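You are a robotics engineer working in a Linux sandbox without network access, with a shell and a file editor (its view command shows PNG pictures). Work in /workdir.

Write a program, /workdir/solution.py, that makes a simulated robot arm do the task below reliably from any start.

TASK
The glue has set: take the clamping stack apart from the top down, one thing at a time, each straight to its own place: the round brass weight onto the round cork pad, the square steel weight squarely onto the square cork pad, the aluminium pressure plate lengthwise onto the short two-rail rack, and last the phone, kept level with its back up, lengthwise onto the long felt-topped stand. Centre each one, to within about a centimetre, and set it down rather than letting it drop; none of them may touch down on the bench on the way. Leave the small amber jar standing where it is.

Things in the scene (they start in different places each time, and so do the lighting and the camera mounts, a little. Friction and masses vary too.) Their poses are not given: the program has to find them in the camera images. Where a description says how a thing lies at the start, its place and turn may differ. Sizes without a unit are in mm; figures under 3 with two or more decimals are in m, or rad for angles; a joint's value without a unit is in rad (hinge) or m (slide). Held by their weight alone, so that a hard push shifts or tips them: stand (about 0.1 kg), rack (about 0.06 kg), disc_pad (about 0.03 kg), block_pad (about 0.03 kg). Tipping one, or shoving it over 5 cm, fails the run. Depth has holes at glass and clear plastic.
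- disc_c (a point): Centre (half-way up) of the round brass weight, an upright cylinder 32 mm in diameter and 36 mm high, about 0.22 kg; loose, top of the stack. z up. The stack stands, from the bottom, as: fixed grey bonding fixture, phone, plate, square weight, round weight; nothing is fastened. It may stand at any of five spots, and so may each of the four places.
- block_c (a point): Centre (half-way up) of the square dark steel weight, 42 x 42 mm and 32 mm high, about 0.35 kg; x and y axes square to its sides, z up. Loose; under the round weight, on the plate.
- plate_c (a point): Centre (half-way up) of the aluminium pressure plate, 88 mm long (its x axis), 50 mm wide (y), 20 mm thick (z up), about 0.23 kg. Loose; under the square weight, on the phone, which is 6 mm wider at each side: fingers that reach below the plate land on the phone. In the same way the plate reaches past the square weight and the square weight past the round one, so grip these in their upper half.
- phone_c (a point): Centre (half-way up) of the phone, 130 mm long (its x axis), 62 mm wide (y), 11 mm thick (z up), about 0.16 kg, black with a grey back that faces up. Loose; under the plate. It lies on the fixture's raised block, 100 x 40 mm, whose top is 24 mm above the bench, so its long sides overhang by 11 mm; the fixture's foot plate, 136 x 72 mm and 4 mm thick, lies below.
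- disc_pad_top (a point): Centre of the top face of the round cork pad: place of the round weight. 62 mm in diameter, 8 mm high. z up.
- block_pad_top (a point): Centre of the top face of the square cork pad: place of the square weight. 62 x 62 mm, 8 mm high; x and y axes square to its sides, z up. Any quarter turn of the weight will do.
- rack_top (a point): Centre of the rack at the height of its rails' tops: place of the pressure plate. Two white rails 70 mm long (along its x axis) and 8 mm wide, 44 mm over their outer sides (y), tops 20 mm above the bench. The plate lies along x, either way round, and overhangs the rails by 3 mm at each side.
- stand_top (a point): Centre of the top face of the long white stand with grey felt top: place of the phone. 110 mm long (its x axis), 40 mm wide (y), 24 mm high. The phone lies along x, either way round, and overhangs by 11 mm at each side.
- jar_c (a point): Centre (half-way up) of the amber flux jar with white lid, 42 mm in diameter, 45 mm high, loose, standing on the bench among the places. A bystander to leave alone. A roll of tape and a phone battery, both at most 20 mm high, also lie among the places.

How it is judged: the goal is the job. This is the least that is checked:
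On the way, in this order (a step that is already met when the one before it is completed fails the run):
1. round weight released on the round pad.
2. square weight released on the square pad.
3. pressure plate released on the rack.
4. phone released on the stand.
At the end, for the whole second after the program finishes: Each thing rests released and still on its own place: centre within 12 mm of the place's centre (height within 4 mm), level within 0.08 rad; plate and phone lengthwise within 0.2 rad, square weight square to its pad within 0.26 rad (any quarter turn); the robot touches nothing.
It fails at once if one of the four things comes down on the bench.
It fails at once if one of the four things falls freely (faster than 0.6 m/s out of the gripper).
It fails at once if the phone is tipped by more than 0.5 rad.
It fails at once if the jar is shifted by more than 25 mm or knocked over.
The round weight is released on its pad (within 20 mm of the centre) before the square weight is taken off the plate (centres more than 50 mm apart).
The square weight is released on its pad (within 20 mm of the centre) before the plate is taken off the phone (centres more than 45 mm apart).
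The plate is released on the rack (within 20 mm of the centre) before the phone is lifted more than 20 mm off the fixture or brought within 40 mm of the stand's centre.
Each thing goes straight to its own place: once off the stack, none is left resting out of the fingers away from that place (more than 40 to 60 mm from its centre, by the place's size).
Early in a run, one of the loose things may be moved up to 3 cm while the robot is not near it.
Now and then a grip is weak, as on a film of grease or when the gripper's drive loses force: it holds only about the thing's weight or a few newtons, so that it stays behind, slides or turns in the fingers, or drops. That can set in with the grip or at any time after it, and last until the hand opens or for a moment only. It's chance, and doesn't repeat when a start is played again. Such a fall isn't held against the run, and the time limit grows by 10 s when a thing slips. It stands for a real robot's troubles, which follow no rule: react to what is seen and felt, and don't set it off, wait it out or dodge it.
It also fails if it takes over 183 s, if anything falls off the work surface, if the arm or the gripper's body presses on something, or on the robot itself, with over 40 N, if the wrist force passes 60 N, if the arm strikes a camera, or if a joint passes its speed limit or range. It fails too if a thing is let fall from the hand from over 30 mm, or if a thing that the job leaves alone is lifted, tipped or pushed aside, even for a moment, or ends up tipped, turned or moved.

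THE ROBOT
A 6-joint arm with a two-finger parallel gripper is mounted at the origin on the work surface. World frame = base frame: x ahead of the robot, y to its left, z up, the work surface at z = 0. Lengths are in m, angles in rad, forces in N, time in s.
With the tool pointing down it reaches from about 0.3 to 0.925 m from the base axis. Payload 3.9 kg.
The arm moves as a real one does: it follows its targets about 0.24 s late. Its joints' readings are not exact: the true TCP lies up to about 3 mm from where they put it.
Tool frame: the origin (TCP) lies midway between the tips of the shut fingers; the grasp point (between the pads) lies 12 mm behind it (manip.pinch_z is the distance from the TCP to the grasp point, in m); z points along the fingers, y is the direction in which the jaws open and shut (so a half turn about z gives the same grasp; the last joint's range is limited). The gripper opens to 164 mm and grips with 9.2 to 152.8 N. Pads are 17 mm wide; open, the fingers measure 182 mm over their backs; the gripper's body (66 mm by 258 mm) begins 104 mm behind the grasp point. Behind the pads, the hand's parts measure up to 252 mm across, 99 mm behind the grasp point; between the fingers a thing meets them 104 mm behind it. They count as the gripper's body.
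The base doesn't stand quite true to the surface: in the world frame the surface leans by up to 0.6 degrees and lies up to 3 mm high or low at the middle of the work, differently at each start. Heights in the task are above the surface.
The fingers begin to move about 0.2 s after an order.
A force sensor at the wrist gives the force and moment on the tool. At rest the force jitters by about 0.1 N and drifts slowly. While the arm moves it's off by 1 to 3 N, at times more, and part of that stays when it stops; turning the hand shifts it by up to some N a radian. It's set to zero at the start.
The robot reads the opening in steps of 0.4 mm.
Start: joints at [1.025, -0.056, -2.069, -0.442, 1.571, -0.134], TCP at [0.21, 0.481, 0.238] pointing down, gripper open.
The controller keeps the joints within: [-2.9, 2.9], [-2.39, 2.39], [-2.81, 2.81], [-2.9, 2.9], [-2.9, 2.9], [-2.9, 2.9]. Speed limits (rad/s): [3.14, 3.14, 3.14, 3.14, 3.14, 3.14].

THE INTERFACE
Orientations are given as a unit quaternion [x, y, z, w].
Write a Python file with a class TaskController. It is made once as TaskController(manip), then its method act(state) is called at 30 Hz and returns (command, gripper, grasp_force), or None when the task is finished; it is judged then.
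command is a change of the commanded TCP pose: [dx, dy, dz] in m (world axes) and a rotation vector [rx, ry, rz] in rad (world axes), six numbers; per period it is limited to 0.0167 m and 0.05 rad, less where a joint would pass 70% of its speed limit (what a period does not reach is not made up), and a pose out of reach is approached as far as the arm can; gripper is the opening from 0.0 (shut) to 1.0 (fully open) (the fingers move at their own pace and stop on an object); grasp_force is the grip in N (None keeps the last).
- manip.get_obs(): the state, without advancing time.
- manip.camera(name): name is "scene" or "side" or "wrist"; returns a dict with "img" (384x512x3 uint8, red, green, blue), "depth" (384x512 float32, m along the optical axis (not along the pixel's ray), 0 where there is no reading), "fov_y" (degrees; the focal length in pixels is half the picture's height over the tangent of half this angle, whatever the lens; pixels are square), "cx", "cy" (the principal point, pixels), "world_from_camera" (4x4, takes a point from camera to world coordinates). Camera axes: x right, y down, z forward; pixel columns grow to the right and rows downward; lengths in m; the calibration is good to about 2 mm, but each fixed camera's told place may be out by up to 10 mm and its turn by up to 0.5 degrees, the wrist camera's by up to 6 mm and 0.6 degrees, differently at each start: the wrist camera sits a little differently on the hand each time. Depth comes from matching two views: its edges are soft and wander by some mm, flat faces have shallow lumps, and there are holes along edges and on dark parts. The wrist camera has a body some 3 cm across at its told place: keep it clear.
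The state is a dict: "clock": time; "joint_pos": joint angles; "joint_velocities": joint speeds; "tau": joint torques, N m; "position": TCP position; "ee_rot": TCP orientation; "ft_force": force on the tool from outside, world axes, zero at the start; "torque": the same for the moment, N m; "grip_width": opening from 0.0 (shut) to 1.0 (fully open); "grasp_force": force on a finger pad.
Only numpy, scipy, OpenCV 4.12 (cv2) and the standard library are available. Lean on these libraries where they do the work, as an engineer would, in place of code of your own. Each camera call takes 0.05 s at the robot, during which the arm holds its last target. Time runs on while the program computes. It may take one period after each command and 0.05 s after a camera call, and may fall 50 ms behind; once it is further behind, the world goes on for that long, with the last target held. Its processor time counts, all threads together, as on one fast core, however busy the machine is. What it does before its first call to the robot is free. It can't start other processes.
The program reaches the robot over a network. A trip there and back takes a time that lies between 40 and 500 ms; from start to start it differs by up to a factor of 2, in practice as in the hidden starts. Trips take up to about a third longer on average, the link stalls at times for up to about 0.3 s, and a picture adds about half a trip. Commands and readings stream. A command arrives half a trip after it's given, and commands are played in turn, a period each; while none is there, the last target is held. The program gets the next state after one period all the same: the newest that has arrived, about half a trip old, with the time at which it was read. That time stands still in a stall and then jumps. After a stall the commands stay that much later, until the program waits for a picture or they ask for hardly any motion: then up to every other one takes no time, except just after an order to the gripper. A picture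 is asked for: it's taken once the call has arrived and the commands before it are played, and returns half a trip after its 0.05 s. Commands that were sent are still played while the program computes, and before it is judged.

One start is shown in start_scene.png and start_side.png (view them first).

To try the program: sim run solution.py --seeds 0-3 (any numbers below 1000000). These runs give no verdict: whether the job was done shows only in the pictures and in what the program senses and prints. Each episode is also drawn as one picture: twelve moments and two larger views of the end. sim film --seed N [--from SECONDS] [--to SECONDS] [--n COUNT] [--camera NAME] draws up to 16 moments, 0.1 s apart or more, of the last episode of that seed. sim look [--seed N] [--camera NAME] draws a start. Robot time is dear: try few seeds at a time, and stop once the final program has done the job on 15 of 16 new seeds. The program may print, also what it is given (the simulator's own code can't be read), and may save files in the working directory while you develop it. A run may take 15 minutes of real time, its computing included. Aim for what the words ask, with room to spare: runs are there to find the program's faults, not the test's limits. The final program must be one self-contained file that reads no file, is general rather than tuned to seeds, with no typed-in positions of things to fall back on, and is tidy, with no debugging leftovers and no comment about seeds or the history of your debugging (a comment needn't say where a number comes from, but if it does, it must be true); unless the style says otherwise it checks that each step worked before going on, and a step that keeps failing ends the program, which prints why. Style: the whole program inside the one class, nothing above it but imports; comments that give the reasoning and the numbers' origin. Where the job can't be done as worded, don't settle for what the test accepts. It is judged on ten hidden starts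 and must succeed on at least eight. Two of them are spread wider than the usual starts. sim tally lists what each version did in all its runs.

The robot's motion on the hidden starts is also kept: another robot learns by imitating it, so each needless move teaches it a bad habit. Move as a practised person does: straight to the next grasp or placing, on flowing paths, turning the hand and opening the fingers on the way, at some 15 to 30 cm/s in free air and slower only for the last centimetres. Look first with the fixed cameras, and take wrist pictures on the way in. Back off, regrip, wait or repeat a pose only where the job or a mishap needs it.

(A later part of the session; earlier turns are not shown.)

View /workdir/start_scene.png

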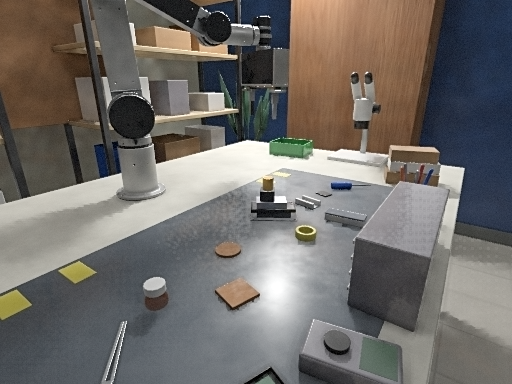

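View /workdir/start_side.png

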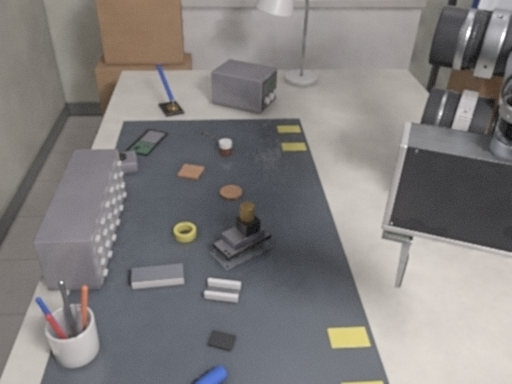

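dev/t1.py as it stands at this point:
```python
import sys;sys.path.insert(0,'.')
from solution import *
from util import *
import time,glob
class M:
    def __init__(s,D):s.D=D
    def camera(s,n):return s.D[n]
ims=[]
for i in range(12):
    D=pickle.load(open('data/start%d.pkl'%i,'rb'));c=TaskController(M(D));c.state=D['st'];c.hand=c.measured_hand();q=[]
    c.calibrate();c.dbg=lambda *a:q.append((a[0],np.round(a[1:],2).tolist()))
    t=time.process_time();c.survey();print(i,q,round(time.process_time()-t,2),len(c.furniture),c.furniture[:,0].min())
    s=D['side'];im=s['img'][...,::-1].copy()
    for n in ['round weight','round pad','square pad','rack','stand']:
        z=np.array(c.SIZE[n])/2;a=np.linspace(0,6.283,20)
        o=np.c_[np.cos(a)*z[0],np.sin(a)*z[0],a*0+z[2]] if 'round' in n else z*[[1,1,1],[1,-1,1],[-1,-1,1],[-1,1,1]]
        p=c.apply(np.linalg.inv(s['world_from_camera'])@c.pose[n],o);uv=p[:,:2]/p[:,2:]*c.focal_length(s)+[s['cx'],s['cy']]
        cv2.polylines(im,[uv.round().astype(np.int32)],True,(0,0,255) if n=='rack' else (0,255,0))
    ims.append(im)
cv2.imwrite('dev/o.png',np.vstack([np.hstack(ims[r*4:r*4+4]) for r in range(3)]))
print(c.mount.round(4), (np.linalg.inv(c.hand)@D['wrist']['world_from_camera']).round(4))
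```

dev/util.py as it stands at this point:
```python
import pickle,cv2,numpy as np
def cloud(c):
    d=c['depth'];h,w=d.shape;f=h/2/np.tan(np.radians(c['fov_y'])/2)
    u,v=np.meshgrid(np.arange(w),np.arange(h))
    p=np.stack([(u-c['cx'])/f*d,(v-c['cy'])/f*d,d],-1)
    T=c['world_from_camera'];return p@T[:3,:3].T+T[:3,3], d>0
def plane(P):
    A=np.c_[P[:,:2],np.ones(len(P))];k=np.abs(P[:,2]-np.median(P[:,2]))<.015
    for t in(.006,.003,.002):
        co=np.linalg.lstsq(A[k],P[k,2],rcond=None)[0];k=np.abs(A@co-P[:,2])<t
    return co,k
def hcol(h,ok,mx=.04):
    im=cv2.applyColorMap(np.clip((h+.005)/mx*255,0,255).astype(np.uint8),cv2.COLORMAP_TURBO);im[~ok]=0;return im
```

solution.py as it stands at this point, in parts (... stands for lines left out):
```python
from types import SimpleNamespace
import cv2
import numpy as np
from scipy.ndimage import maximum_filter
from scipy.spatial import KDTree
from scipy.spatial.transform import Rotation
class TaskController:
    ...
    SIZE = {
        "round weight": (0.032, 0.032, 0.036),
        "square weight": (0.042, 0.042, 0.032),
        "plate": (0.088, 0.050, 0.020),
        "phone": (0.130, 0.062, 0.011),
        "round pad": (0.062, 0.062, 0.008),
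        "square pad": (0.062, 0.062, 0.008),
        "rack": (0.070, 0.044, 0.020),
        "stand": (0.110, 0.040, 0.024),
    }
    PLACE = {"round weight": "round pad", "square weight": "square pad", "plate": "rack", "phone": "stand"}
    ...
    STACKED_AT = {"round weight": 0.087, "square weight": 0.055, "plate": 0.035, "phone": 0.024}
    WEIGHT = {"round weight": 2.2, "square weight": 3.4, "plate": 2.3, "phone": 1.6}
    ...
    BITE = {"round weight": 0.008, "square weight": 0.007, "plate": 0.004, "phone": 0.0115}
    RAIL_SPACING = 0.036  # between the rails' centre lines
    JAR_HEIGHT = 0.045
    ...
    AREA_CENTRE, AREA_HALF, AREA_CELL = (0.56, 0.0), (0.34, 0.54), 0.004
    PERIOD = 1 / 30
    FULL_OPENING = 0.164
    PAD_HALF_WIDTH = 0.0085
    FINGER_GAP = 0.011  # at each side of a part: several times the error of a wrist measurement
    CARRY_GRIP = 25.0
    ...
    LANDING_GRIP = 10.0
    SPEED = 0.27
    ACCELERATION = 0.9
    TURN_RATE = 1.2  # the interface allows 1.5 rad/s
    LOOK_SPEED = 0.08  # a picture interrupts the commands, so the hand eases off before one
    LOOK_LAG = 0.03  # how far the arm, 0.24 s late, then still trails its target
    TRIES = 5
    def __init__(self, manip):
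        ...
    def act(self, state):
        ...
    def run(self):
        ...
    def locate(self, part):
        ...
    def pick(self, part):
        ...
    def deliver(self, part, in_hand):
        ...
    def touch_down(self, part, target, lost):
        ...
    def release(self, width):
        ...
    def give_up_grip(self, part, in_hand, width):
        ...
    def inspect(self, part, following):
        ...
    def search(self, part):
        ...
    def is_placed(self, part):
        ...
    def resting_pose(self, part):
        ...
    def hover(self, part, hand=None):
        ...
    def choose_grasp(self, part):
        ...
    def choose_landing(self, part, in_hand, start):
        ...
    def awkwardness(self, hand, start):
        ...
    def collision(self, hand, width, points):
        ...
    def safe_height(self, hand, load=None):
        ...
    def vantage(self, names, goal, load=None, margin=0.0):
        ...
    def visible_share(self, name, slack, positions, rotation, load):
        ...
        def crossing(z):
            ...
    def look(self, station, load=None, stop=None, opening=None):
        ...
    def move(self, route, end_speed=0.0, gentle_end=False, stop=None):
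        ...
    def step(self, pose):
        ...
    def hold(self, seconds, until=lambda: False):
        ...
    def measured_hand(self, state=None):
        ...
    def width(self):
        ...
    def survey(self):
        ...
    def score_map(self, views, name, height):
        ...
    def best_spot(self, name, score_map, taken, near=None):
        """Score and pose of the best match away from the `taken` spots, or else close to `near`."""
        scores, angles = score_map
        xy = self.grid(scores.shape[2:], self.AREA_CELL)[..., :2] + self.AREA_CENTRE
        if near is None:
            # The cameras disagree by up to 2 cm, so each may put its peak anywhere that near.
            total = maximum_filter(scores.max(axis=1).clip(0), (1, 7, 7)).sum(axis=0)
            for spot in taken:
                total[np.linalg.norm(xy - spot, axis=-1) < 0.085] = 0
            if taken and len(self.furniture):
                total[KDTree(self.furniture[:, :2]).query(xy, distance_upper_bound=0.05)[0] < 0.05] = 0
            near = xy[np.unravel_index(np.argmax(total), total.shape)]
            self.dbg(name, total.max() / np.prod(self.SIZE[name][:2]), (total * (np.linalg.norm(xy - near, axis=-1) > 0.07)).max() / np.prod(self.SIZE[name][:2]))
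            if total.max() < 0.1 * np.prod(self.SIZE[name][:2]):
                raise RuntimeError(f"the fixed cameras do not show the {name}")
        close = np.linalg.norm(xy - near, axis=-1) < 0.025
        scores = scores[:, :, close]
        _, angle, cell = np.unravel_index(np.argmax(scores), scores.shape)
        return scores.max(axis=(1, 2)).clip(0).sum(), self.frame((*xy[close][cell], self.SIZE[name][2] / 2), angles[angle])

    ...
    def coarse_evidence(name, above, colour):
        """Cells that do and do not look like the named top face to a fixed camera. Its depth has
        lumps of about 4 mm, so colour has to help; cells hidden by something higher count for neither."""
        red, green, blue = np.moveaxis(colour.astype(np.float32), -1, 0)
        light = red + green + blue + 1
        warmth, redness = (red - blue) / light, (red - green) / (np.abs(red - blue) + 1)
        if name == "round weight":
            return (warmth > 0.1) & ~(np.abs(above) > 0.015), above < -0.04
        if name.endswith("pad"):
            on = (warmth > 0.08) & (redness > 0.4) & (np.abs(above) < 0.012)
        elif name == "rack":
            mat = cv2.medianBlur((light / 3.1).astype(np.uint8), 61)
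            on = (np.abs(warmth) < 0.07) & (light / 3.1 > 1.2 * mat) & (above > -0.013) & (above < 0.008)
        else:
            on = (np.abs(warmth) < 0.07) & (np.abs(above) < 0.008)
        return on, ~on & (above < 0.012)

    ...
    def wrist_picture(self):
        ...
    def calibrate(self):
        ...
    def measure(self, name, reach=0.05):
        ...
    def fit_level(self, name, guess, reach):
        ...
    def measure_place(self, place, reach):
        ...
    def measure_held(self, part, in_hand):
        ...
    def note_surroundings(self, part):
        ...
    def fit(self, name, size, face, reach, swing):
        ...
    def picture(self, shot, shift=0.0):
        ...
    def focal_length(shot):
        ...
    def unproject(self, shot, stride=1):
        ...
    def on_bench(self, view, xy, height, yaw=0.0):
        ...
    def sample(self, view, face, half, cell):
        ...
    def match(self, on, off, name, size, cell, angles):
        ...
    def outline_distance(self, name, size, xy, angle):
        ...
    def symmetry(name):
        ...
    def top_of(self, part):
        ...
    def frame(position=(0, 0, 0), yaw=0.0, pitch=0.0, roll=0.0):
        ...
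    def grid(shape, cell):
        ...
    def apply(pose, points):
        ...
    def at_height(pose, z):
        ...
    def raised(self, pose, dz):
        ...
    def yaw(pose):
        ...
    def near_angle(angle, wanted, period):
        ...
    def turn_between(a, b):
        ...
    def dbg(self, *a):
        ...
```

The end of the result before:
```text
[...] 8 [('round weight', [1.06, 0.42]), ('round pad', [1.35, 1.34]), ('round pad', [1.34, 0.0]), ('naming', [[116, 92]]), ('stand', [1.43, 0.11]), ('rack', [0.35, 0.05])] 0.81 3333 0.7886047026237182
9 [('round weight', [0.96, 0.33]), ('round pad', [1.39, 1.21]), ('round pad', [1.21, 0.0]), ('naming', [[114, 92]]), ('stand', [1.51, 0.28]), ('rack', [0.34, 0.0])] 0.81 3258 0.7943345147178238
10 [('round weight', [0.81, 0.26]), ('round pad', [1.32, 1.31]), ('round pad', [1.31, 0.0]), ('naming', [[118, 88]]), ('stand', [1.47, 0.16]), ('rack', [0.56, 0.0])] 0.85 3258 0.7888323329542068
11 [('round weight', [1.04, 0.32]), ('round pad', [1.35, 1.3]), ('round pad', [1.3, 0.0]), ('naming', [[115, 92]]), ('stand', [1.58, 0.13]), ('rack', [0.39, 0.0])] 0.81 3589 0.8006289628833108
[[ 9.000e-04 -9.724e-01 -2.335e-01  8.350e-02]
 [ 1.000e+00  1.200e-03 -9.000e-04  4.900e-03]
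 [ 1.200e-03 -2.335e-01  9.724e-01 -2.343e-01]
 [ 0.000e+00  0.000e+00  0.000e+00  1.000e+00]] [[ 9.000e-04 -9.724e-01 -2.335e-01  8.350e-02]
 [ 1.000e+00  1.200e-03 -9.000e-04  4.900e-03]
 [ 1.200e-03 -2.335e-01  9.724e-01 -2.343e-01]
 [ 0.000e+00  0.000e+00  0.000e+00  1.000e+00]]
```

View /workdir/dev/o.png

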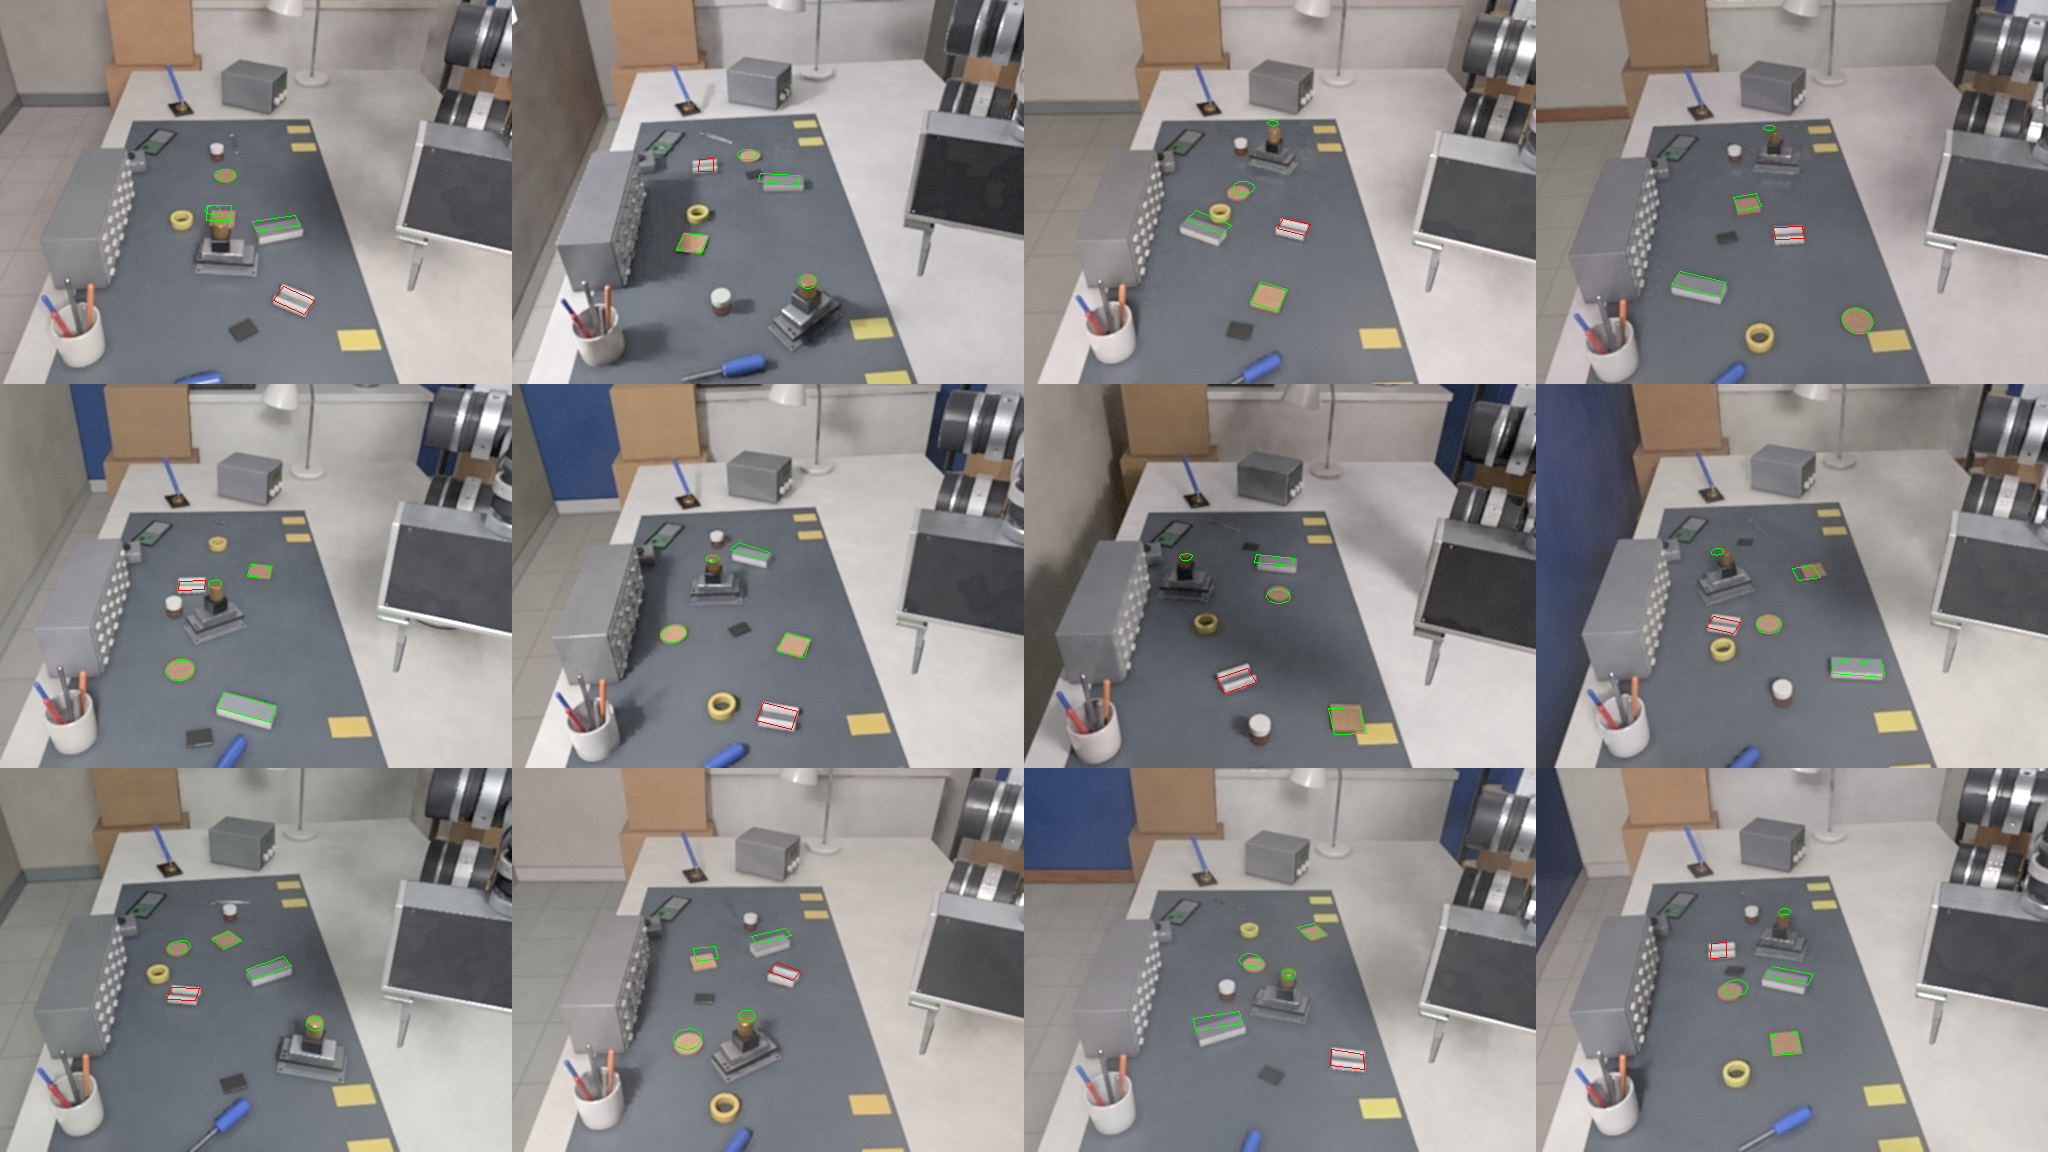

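```bash
cd /workdir; python3 - <<'E'
s=open('solution.py').read()
def rep(a,b):
    global s
    assert s.count(a)==1,a
    s=s.replace(a,b)
rep('''        _, angle, cell = np.unravel_index(np.argmax(scores), scores.shape)
''','''        angle = np.argmax(scores.max(axis=2).sum(axis=0))
        cell = np.argmax(scores[:, angle].max(axis=0))
''')
rep('''            return (warmth > 0.1) & ~(np.abs(above) > 0.015), above < -0.04
''','''            # The top of the stack stands alone: nothing near it is higher.
            overtopped = maximum_filter(above > 0.02, 9)
            return (warmth > 0.1) & (redness < 0.62) & ~(np.abs(above) > 0.015) & ~overtopped, above < -0.04
''')
rep('''(total * (np.linalg.norm(xy - near, axis=-1) > 0.07)).max() / np.prod(self.SIZE[name][:2]))''','''(t2 := total * (np.linalg.norm(xy - near, axis=-1) > 0.07)).max() / np.prod(self.SIZE[name][:2]), *xy[np.unravel_index(np.argmax(t2), t2.shape)])''')
open('solution.py','w').write(s)
E
sed -i "s/print(i,q,/print(i,q[0],c.yaw(c.pose['rack']).round(2),/" dev/t1.py
OMP_NUM_THREADS=1 OPENBLAS_NUM_THREADS=1 python3 dev/t1.py | grep -v calib
cat > dev/rec.py <<'E'

import pickle, time, os
_Base = TaskController
class _Rec:
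    def __init__(s, m, o): s.m=m; s.o=o; s.pinch_z=m.pinch_z
    def get_obs(s): return s.m.get_obs()
    def camera(s, n):
        c=s.m.camera(n); s.o.pics.append((n,c,len(s.o.log))); return c
class TaskController(_Base):
    def __init__(s, m):
        s.log=[]; s.pics=[]; s.lines=[]; s.tag='%d'%(time.time()*1000%1e9)
        super().__init__(_Rec(m,s))
    def act(s, st):
        t=time.process_time()
        try: r=super().act(st)
        except Exception:
            import traceback; print(traceback.format_exc()); r=None
        s.log.append((st,s.hand.copy(),s.opening,s.grip,time.process_time()-t))
        if r is None:
            pickle.dump((s.log,s.pics,s.pose,s.mount,s.mount_shift),open('/workdir/data/r_%s.pkl'%s.tag,'wb')); print('saved',s.tag)
        return r
E
cat > dev/go.sh <<'E'
cd /workdir; cat solution.py dev/rec.py $2 > dev/run.py; sim run dev/run.py --seeds $1
E
sh dev/go.sh 0-1
```

```text
0 ('round weight', [0.84, 0.32, 0.79, 0.33]) 2.55 0.72 3458 0.7857853144603894
1 ('round weight', [0.93, 0.3, 0.48, 0.27]) 0.0 0.81 3208 0.7865282819435016
2 ('round weight', [1.05, 0.36, 0.79, 0.32]) 2.75 0.83 3314 0.8015273637311336
3 ('round weight', [1.0, 0.06, 0.72, 0.49]) 0.0 0.76 3639 0.793007677740212
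4 ('round weight', [0.96, 0.11, 0.79, 0.33]) 0.0 0.79 3243 0.7836316393382663
5 ('round weight', [0.84, 0.15, 0.83, 0.27]) 2.75 0.55 3205 0.7899759066205871
6 ('round weight', [0.98, 0.34, 0.78, 0.36]) 0.39 0.59 3454 0.7909397065536804
7 ('round weight', [0.79, 0.21, 0.8, 0.32]) 2.95 0.79 3393 0.7852035732720503
8 ('round weight', [1.06, 0.4, 0.79, 0.32]) 2.95 0.82 3333 0.7886047026237182
9 ('round weight', [0.96, 0.33, 0.58, 0.18]) 2.55 0.53 3258 0.7943345147178238
10 ('round weight', [0.81, 0.26, 0.52, 0.02]) 2.95 0.53 3258 0.7888323329542068
11 ('round weight', [1.04, 0.09, 0.79, 0.29]) 0.0 0.54 3589 0.8006289628833108
[[ 9.000e-04 -9.724e-01 -2.335e-01  8.350e-02]
 [ 1.000e+00  1.200e-03 -9.000e-04  4.900e-03]
 [ 1.200e-03 -2.335e-01  9.724e-01 -2.343e-01]
 [ 0.000e+00  0.000e+00  0.000e+00  1.000e+00]] [[ 9.000e-04 -9.724e-01 -2.335e-01  8.350e-02]
 [ 1.000e+00  1.200e-03 -9.000e-04  4.900e-03]
 [ 1.200e-03 -2.335e-01  9.724e-01 -2.343e-01]
 [ 0.000e+00  0.000e+00  0.000e+00  1.000e+00]]
seed 0: ran (34.52 s, 0.68 s of it while the program computed)
  peaks (forces smoothed over 0.04 s; joint_speed as a share of its limit): {'wrist_N': 14.63, 'joint_speed': 0.4}
  printed:
      0.0 calib [ 2.883 -2.143  3.307] 3.307 5.031
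      0.0 round weight 0.792 0.343 0.796 0.3
      0.0 round pad 1.355 0.905 0.56 -0.028
      0.0 round pad 0.905 0.0 0.496 0.284
      0.0 naming [91, 75]
      0.0 stand 1.377 0.113 0.82 -0.228
      0.0 rack 0.528 0.004 0.624 0.468
      3.27 fit round weight True [ 0.95  0.04  1.55 -0.82] (array([575.2, 143.3, 124.6]), 0.175)
      3.27 fit square pad True [ 0.99  0.01  0.76 -1.33] (array([573.5, -11.7,   7.9]), -0.101)
      3.27 fit round pad True [ 1.    0.13  1.37 -1.24] (array([573.5, -11.7,   7.9]), 0.0)
      3.27 fit square pad True [ 0.99  0.01  0.76 -1.33] (array([573.5, -11.7,   7.9]), -0.101)
      3.27 fit square weight True [ 0.28  0.02  1.02 -0.82] (array([574. , 144.6,  88.6]), -0.04)
      6.73 fit round weight True [ 0.94  0.08  1.66 -0.09] (array([ 565.7, -176.4,  173.8]), 0.175)
      6.73 held [-0.127  0.     1.909] 0.0 341
      6.73 fit round pad True [ 0.94  0.02  0.51 -1.03] (array([ 561.6, -211.9,    7.5]), 0.0)
      10.98 fit round weight True [ 0.97  0.02  1.1  -1.27] (array([ 563.7, -209.3,   42.6]), 0.175)
      10.98 fit square weight True [ 0.98  0.02  0.4  -1.16] (array([574.5, 142.2,  89.9]), 0.001)
      10.98 fit plate True [ 0.44  0.01  0.28 -0.85] (array([568.9, 143.7,  57.9]), -0.095)
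      13.95 fit square weight True [ 0.88  0.03  1.56 -0.05] (array([576. ,  30.2, 134. ]), -0.08)
      13.95 held [ 0.528 -0.     3.323] 0.0 683
      13.95 fit square pad True [ 0.85  0.01  0.19 -1.17] (array([582.4,  -1.3,   8.7]), -0.1)
      17.74 fit square weight True [ 0.96  0.03  0.59 -1.05] (array([584.9,   0.9,  40.4]), -0.077)
      17.74 fit plate True [ 0.77  0.    0.43 -0.98] (array([569.1, 143.8,  57.1]), -0.073)
      17.74 fit phone False [ 0.19  0.    0.67 -0.4 ] (array([562.1, 144. ,  37.2]), -0.113)
      20.81 fit plate True [0.73 0.02 0.98 0.02] (array([400.5, 229.4,  89.9]), -0.533)
      20.81 held [1.021 0.    2.616] 0.0 1475
      20.81 fit rack True [ 0.51  0.03  1.69 -1.38] (array([427.7, 266.4,  23.2]), 2.606)
      24.86 fit plate True [ 0.64  0.01  1.14 -0.86] (array([428.4, 267.2,  43.1]), -0.537)
      25.91 fit phone True [ 0.97  0.03  2.09 -0.62] (array([564. , 143.9,  36.5]), -0.111)
      29.03 fit phone True [ 0.61  0.01  0.2  -0.11] (array([428.6, 116.6,  84.3]), 0.146)
      29.03 held [-1.223  0.     1.432] 0.0 2522
      29.03 fit stand True [ 0.72  0.    0.4  -1.04] (array([436.2,  47.7,  25.3]), 0.253)
      32.57 fit phone True [ 0.96  0.04  1.32 -0.59] (array([437.9,  48.7,  36.9]), 0.246)
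    All four parts are on their places.
    saved 221579778
seed 1: ran (43.86 s, 0.79 s of it while the program computed)
  peaks (forces smoothed over 0.04 s; joint_speed as a share of its limit): {'wrist_N': 18.43, 'joint_speed': 0.38}
  printed:
      0.0 calib [1.746 3.413 2.421] 2.421 2.236
      0.0 round weight 1.083 0.382 0.476 0.272
      0.0 round pad 1.442 1.159 0.66 0.076
      0.0 round pad 1.159 0.0 0.776 0.476
      0.0 naming [122, 96]
      0.0 stand 1.568 0.215 0.82 -0.244
      0.0 rack 0.358 0.01 0.412 0.424
      2.62 fit round weight True [ 0.93  0.06  1.97 -1.28] (array([439.3, 337.7, 122.8]), 0.658)
      2.62 fit square weight True [ 0.25  0.02  1.4  -0.79] (array([439.9, 334.8,  86.8]), 0.779)
      7.25 fit round weight True [ 0.95  0.07  1.19 -0.02] (array([ 511.3, -264.2,  171.7]), 0.658)
      7.25 held [-0.097 -0.     2.311] 0.0 337
      7.25 fit round pad True [ 0.57  0.01  0.42 -1.22] (array([ 501.4, -322.5,    7.5]), -0.0)
      7.25 fit square pad True [ 0.45  0.07  1.8  -1.24] (array([ 498.5, -321.9,    7.5]), 0.157)
      7.25 fit round pad True [ 0.57  0.01  0.42 -1.22] (array([ 501.4, -322.5,    7.5]), -0.0)
      11.1 fit round weight True [ 0.91  0.08  1.97 -1.3 ] (array([ 502.8, -323. ,   43.1]), 0.658)
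      13.65 fit square weight True [ 0.98  0.02  0.46 -1.05] (array([439.7, 331.5,  86.6]), 0.741)
      13.65 fit plate True [ 0.43  0.01  0.1  -0.98] (array([437.5, 333.7,  54.6]), 0.699)
      17.27 fit square weight True [0.92 0.02 1.14 0.  ] (array([626.1, 119.3, 131.3]), 1.335)
      17.27 held [2.194 0.    2.206] 0.0 707
      17.27 fit square pad True [ 0.75  0.01  0.96 -0.99] (array([672.5,  81.2,   5.1]), 1.306)
      23.28 fit square weight True [ 0.98  0.02  1.09 -1.04] (array([673.1,  86.4,  37.2]), -0.228)
      23.28 fit plate True [ 0.92  0.01  0.46 -1.05] (array([438.9, 331.4,  54.7]), 0.696)
      23.28 fit phone True [ 0.2   0.01  0.94 -0.58] (array([434.9, 332.8,  34.7]), 0.609)
      27.93 fit plate True [ 0.73  0.01  0.37 -0.  ] (array([ 617. , -131.6,   88.5]), 0.019)
      27.93 held [ 2.283 -0.     2.327] 0.0 1465
      27.93 fit rack True [ 1.    0.    0.85 -1.24] (array([ 649.9, -246.5,   17.3]), 0.045)
      31.95 fit plate True [ 0.88  0.01  0.64 -0.96] (array([ 650.2, -245.3,   37.1]), 0.062)
      34.16 fit phone True [ 0.97  0.03  1.08 -0.82] (array([436.8, 333.9,  34.5]), 0.611)
      38.04 fit phone True [0.61 0.01 0.21 0.01] (array([436.2, -26.1,  81.6]), 0.027)
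      38.04 held [-0.529 -0.     1.788] 0.0 2573
      38.04 fit stand True [ 0.69  0.    1.42 -1.08] (array([ 428.7, -136.9,   24.1]), -0.083)
      41.77 fit phone True [ 0.96  0.03  1.5  -0.69] (array([ 431.9, -137.2,   35.1]), -0.069)
    All four parts are on their places.
    saved 221579777
seed 0 drawn, picture: /workdir/pics/film_22_0.png
seed 1 drawn, picture: /workdir/pics/film_22_1.png
2 run
```

View /workdir/pics/film_22_1.png

```bash
cd /workdir; cat > dev/plot.py <<'E'
import sys,pickle,numpy as np,cv2
from scipy.spatial.transform import Rotation as R
log,pics,pose,*_=pickle.load(open('data/r_%s.pkl'%sys.argv[1],'rb'))
t=np.array([l[0]['clock'] for l in log]);P=np.array([l[0]['position'] for l in log]);F=np.array([l[0]['ft_force'] for l in log])
M=R.from_quat([l[0]['ee_rot'] for l in log]).as_matrix();yaw=np.arctan2(M[:,1,0],M[:,0,0])
w=np.array([l[0]['grip_width'] for l in log])*164;g=np.array([l[0]['grasp_force'] for l in log])
tu,iu=np.unique(t,return_index=True);ts=np.arange(t[0],t[-1],.05);Ps=np.stack([np.interp(ts,tu,P[iu,k]) for k in range(3)],1);v=np.linalg.norm(np.gradient(Ps,.05,axis=0),axis=1)
W=1800;im=np.full((1350,W,3),255,np.uint8)
def pl(row,x,y,lo,hi,name,col=(0,0,0)):
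    pts=np.c_[x/t[-1]*W,row*150+145-(np.clip(y,lo,hi)-lo)/(hi-lo)*140].astype(np.int32);cv2.polylines(im,[pts],0,col,1,16);cv2.putText(im,'%s %g..%g'%(name,lo,hi),(3,row*150+14),0,.5,col);cv2.line(im,(0,row*150+145),(W,row*150+145),(180,180,180))
for s in range(int(t[-1])+1):
    x=int(s/t[-1]*W);cv2.line(im,(x,0),(x,900),(230,230,230));cv2.putText(im,str(s),(x,912),0,.35,0)
for n,c,i in pics:x=int(t[min(i,len(t)-1)]/t[-1]*W);cv2.line(im,(x,0),(x,900),(0,160,255))
pl(0,ts,v,0,.35,'speed');pl(1,t,P[:,2],0,.25,'z');pl(2,t,yaw,-2,2,'yaw');pl(3,t,F[:,2],-8,25,'Fz');pl(4,t,w,0,100,'width');pl(5,t,g,0,30,'grip')
xy=lambda p:np.c_[600-p[:,1]*1000,1340-(p[:,0]-.3)*1000].astype(np.int32)
cv2.polylines(im,[xy(P)],0,(0,0,0),1,16)
for n,T in pose.items():cv2.circle(im,tuple(xy(T[None,:3,3])[0].tolist()),8,(0,0,255))
for n,c,i in pics:cv2.circle(im,tuple(xy(P[[min(i,len(t)-1)]])[0].tolist()),4,(0,160,255),-1)
yz=np.c_[1450-P[:,1]*700,1300-P[:,2]*1400].astype(np.int32);cv2.polylines(im,[yz],0,(0,0,0),1,16)
cv2.imwrite('dev/o.png',im)
print('slow acts',[(round(l[0]['clock'],1),round(l[4],2)) for l in log if l[4]>.03])
E
python3 dev/plot.py 221579777
```

View /workdir/dev/o.png

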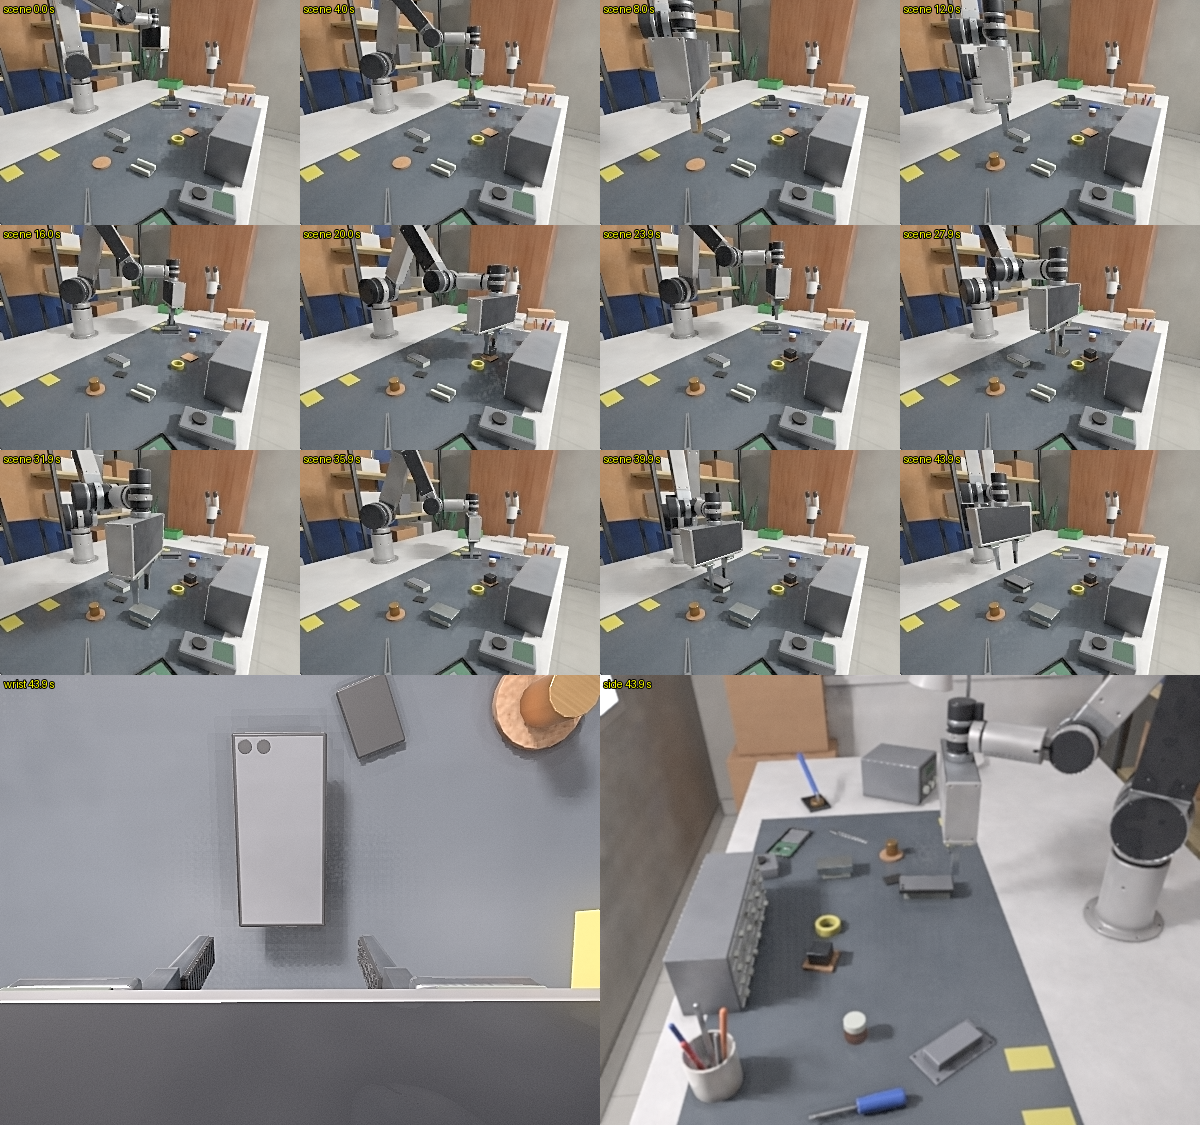

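```text
slow acts [(0.0, 0.78), (2.6, 0.05), (7.2, 0.11), (13.7, 0.12), (17.3, 0.07), (23.3, 0.24), (27.9, 0.07), (31.9, 0.06), (34.2, 0.11), (38.0, 0.11), (41.8, 0.08)]
```

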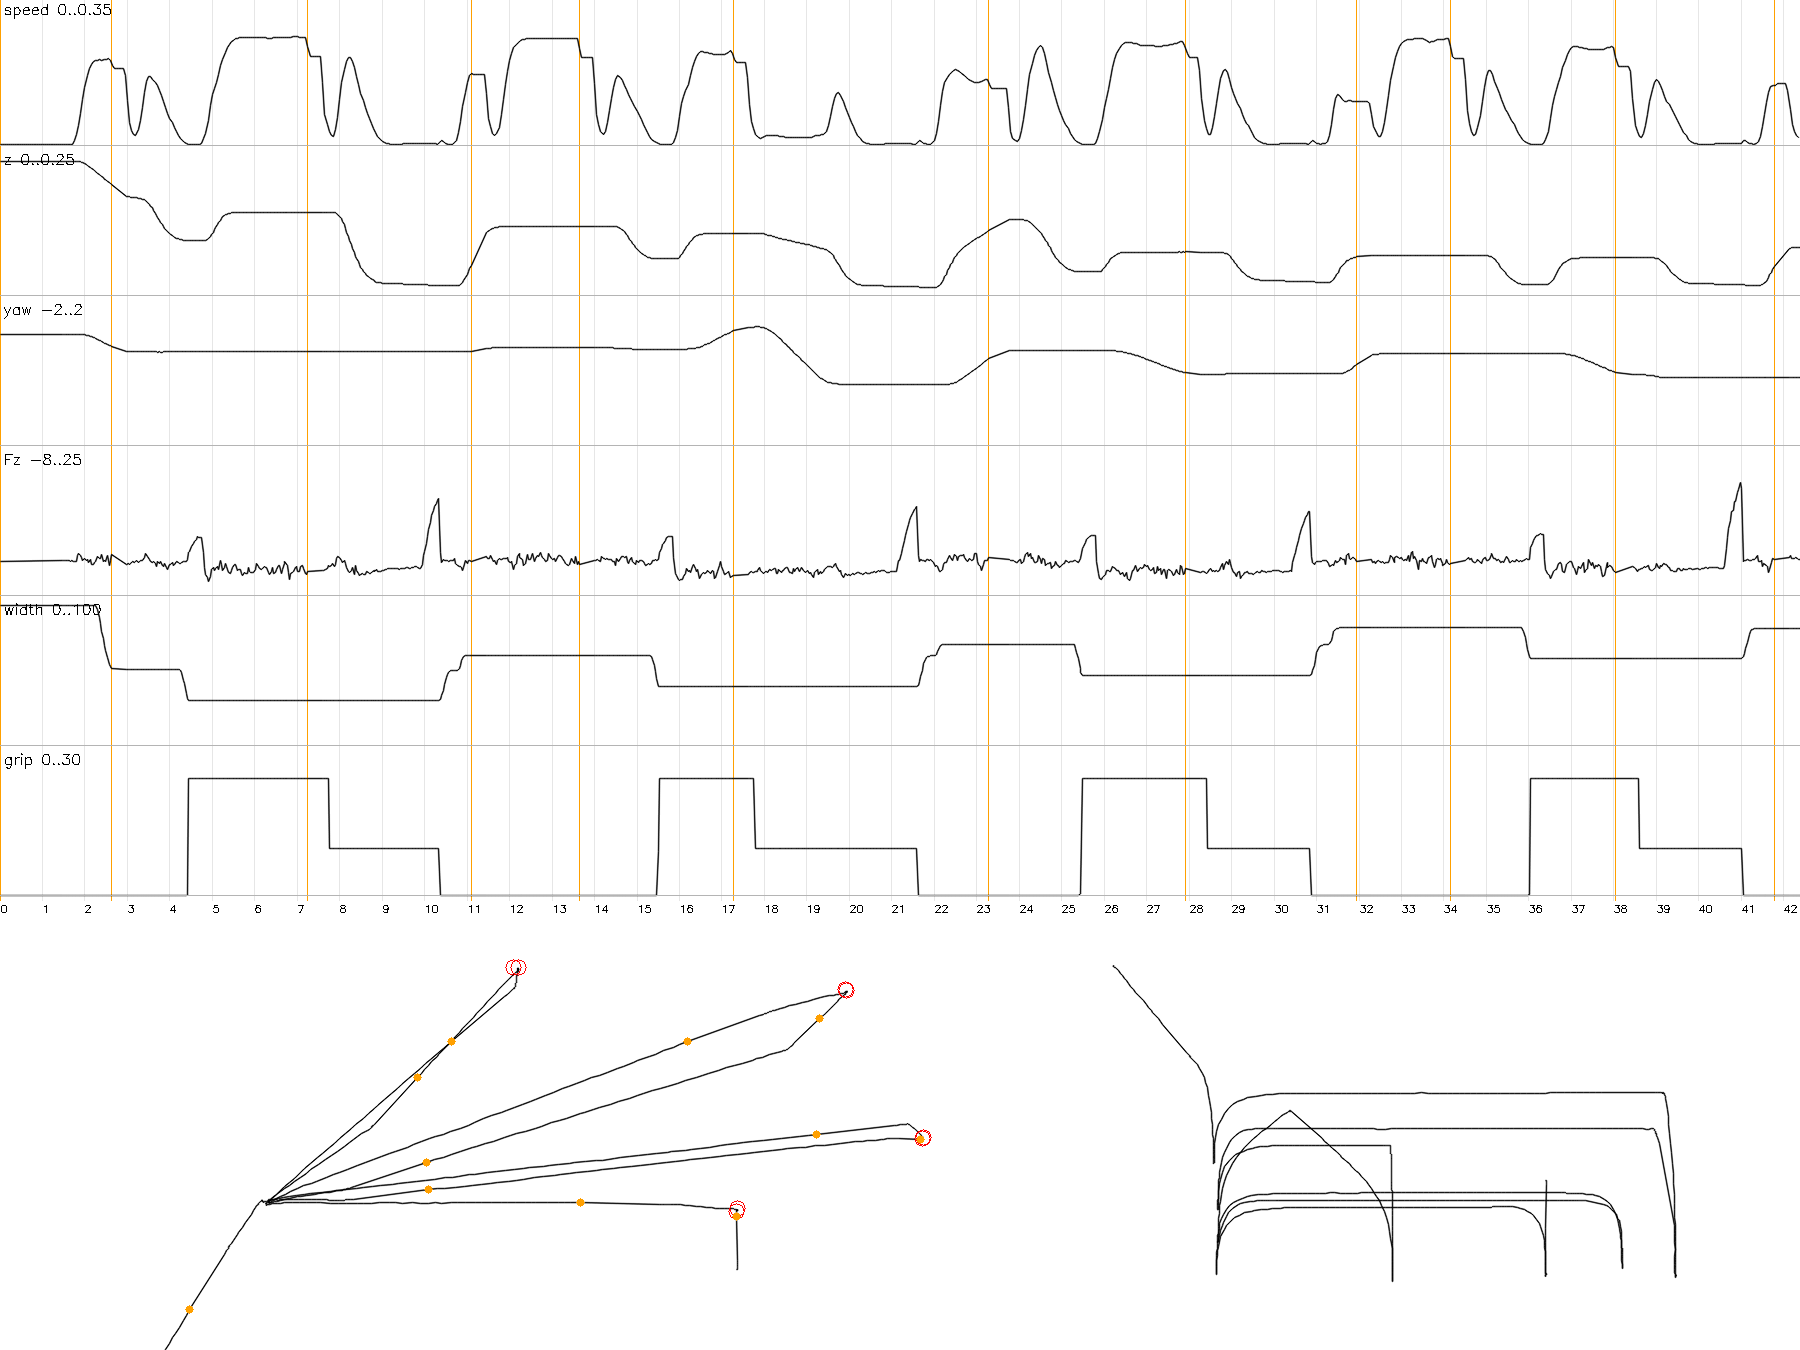

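```bash
cd /workdir; cat > dev/t3.py <<'E'
import sys;sys.path.insert(0,'.')
from solution import *
from util import *
import glob
np.set_printoptions(precision=1,suppress=True,linewidth=170)
class M:
    def camera(s,n):return s.D[n]
for f in sorted(glob.glob('data/p_*.pkl')):
    log,pics=pickle.load(open(f,'rb'));d={p[0]:p for p in pics}
    m=M();c=TaskController(m);c.dbg=lambda*a:0;c.state=log[0][0];c.hand=c.measured_hand()
    for i in range(12):
        D=pickle.load(open('data/start%d.pkl'%i,'rb'))
        if np.allclose(D['side']['world_from_camera'],d['side'][1]['world_from_camera'],atol=1e-5):break
    m.D=D;c.calibrate();c.survey();base=dict(c.pose)
    for n in ['round weight','round pad','square pad','rack','stand']:
        out=[]
        for t in['a_moving','a','b_moving','b']:
            m.D={'wrist':d[t][1]};c.wrist_picture();r=c.fit_level(n,base[n],.05);out.append(r.pose[:2,3]*1000 if r.good else np.full(2,np.nan))
        print(i,n,out[1],'mov-still a',out[0]-out[1],'b',out[2]-out[3],'b-a',out[3]-out[1])
for f in sorted(glob.glob('data/r_*.pkl')):
    log,*_=pickle.load(open(f,'rb'))
    z=np.array([l[1][2,3] for l in log]);zm=np.array([l[0]['position'][2] for l in log]);F=np.array([l[0]['ft_force'][2] for l in log]);o=np.array([l[2] for l in log])
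    for k in np.where((o[1:]>0)&(o[:-1]==0))[0]:
        print('cmd',z[k-48:k+12:4]*1000);print('mea',zm[k-48:k+12:4]*1000);print('F  ',F[k-48:k+12:4])
E
python3 dev/t3.py
```

```text
0 round weight [574.4 143.7] mov-still a [1.  0.9] b [nan nan] b-a [nan nan]
0 round pad [nan nan] mov-still a [nan nan] b [ 0.5 -0.3] b-a [nan nan]
0 square pad [583.1   1.4] mov-still a [0.4 0.3] b [-0. -0.] b-a [-3.8 -2. ]
0 rack [425.3 267.9] mov-still a [1.6 0. ] b [nan nan] b-a [nan nan]
0 stand [437.1  49.1] mov-still a [-0.4 -0.5] b [-0.3  0.7] b-a [-4.3 -5.4]
1 round weight [nan nan] mov-still a [nan nan] b [nan nan] b-a [nan nan]
1 round pad [nan nan] mov-still a [nan nan] b [-0.3  0.3] b-a [nan nan]
1 square pad [672.6  82.6] mov-still a [-0.5  0.7] b [-0.1  0.1] b-a [-2.8 -3.1]
1 rack [nan nan] mov-still a [nan nan] b [-0.2  0.5] b-a [nan nan]
1 stand [ 431.4 -135.5] mov-still a [-0.4  0.9] b [ 0.5 -0. ] b-a [-4.2 -3.5]
2 round weight [nan nan] mov-still a [nan nan] b [-0.4  0.9] b-a [nan nan]
2 round pad [ 603.4 -129.9] mov-still a [nan nan] b [-0.1 -0.3] b-a [-1.2 -4.1]
2 square pad [529.9 251. ] mov-still a [0.7 0.2] b [nan nan] b-a [nan nan]
2 rack [475.   63.4] mov-still a [-0.1  0.3] b [ 0.2 -0.1] b-a [-1.2 -4.4]
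2 stand [686.9  36. ] mov-still a [1.7 2.1] b [-1.3  0.2] b-a [ 0.2 -2.9]
4 round weight [569.1  50.6] mov-still a [-2.  1.] b [nan nan] b-a [nan nan]
4 round pad [627. 201.] mov-still a [-0.6 -0.4] b [nan nan] b-a [nan nan]
4 square pad [ 449.7 -178.8] mov-still a [nan nan] b [0.8 0.8] b-a [-2.9 -3.9]
4 rack [ 639.8 -105.9] mov-still a [-0.  -0.6] b [-0.9  0.2] b-a [-2.3 -5.2]
4 stand [508.4 320.1] mov-still a [-0.1  0.3] b [nan nan] b-a [nan nan]
cmd [24.2 20.  19.5 19.5 19.5 19.5 19.2 18.7 18.2 17.6 17.1 16.6 16.  16.  16. ]
mea [75.2 54.  38.4 28.6 23.1 20.9 20.2 19.9 19.8 19.5 19.  18.5 17.9 17.9 17.8]
F   [-3.1 -3.4 -3.2 -2.9 -2.1 -2.2 -1.9 -1.6 -1.9 -1.8 -1.7 -1.2 -0.9  5.7 11.8]
cmd [24.5 18.4 16.  16.  16.  16.  16.  15.5 14.9 14.4 13.9 13.3 12.8 12.8 12.8]
mea [72.5 60.5 40.5 29.5 21.9 18.1 17.  16.5 16.3 16.2 15.8 15.3 14.9 14.9 14.8]
F   [-1.5 -1.2 -3.8 -3.1 -3.1 -3.  -2.8 -2.6 -2.5 -2.3 -2.7 -2.4  0.2  6.1 10.3]
cmd [38.2 30.3 25.8 25.3 25.3 25.3 25.3 25.1 24.5 24.  23.5 22.9 22.4 22.4 22.4]
mea [74.7 68.1 54.5 42.2 33.9 28.8 26.8 26.1 25.8 25.6 25.3 24.8 24.4 24.3 24.3]
F   [-1.  -0.6 -3.6 -3.7 -2.5 -3.1 -2.6 -2.5 -2.5 -2.3 -2.4 -2.5 -0.3  4.8  9.7]
cmd [31.9 24.4 20.  19.6 19.6 19.6 19.6 19.6 19.1 18.5 18.  17.5 16.9 16.9 16.9]
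mea [65.6 60.3 48.2 37.1 28.5 23.1 21.  20.6 20.  19.9 19.7 19.3 18.9 18.8 18.8]
F   [-0.7 -1.3 -1.5 -2.6 -1.8 -2.  -1.8 -2.  -1.7 -1.7 -1.6 -1.7 -1.1  9.7 14. ]
cmd [34.  25.4 20.3 19.2 19.2 19.2 19.2 19.  18.5 18.  17.4 16.9 16.4 16.4 16.4]
mea [99.4 70.9 50.1 35.3 27.2 22.2 20.6 20.  19.9 19.7 19.3 18.9 18.4 18.4 18.2]
F   [-2.7 -3.7 -3.5 -2.4 -2.9 -2.2 -1.7 -1.8 -2.  -2.1 -2.2 -1.9  1.2  6.8 11.2]
cmd [33.3 25.6 21.2 20.7 20.7 20.7 20.7 20.5 19.9 19.4 18.9 18.3 17.8 17.8 17.8]
mea [88.3 65.3 47.1 34.9 27.1 23.3 22.  21.6 21.3 21.2 20.8 20.3 19.9 19.9 19.9]
F   [-1.1 -4.7 -3.9 -3.3 -4.  -3.3 -2.9 -3.  -3.2 -3.1 -3.  -2.9  1.2  7.5 11.5]
cmd [36.5 32.  31.5 31.5 31.5 31.5 31.3 30.7 30.2 29.7 29.1 28.6 28.1 28.1 28.1]
mea [67.  55.2 44.8 37.8 34.  32.7 32.3 32.2 32.  31.6 31.1 30.5 30.1 30.1 30.1]
F   [-0.6 -1.1 -1.4 -2.4 -2.  -2.  -1.7 -1.8 -2.  -1.6 -1.5 -1.9  1.   8.1 12.1]
cmd [50.1 35.5 26.8 21.7 20.4 20.4 20.4 20.4 20.4 20.2 19.6 19.1 18.6 18.6 18.6]
mea [68.5 66.7 60.8 60.8 38.8 33.7 28.  23.6 21.8 21.2 21.  20.9 20.5 20.4 20.3]
F   [-2.7 -1.6 -0.3 -0.3 -2.7 -1.6 -1.5 -1.9 -1.6 -1.8 -1.8 -1.8 -0.6  7.5 13.3]
numpy/_core/fromnumeric.py:3860: RuntimeWarning: Mean of empty slice.
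  return _methods._mean(a, axis=axis, dtype=dtype,
numpy/_core/_methods.py:144: RuntimeWarning: invalid value encountered in scalar divide
  ret = ret.dtype.type(ret / rcount)
```

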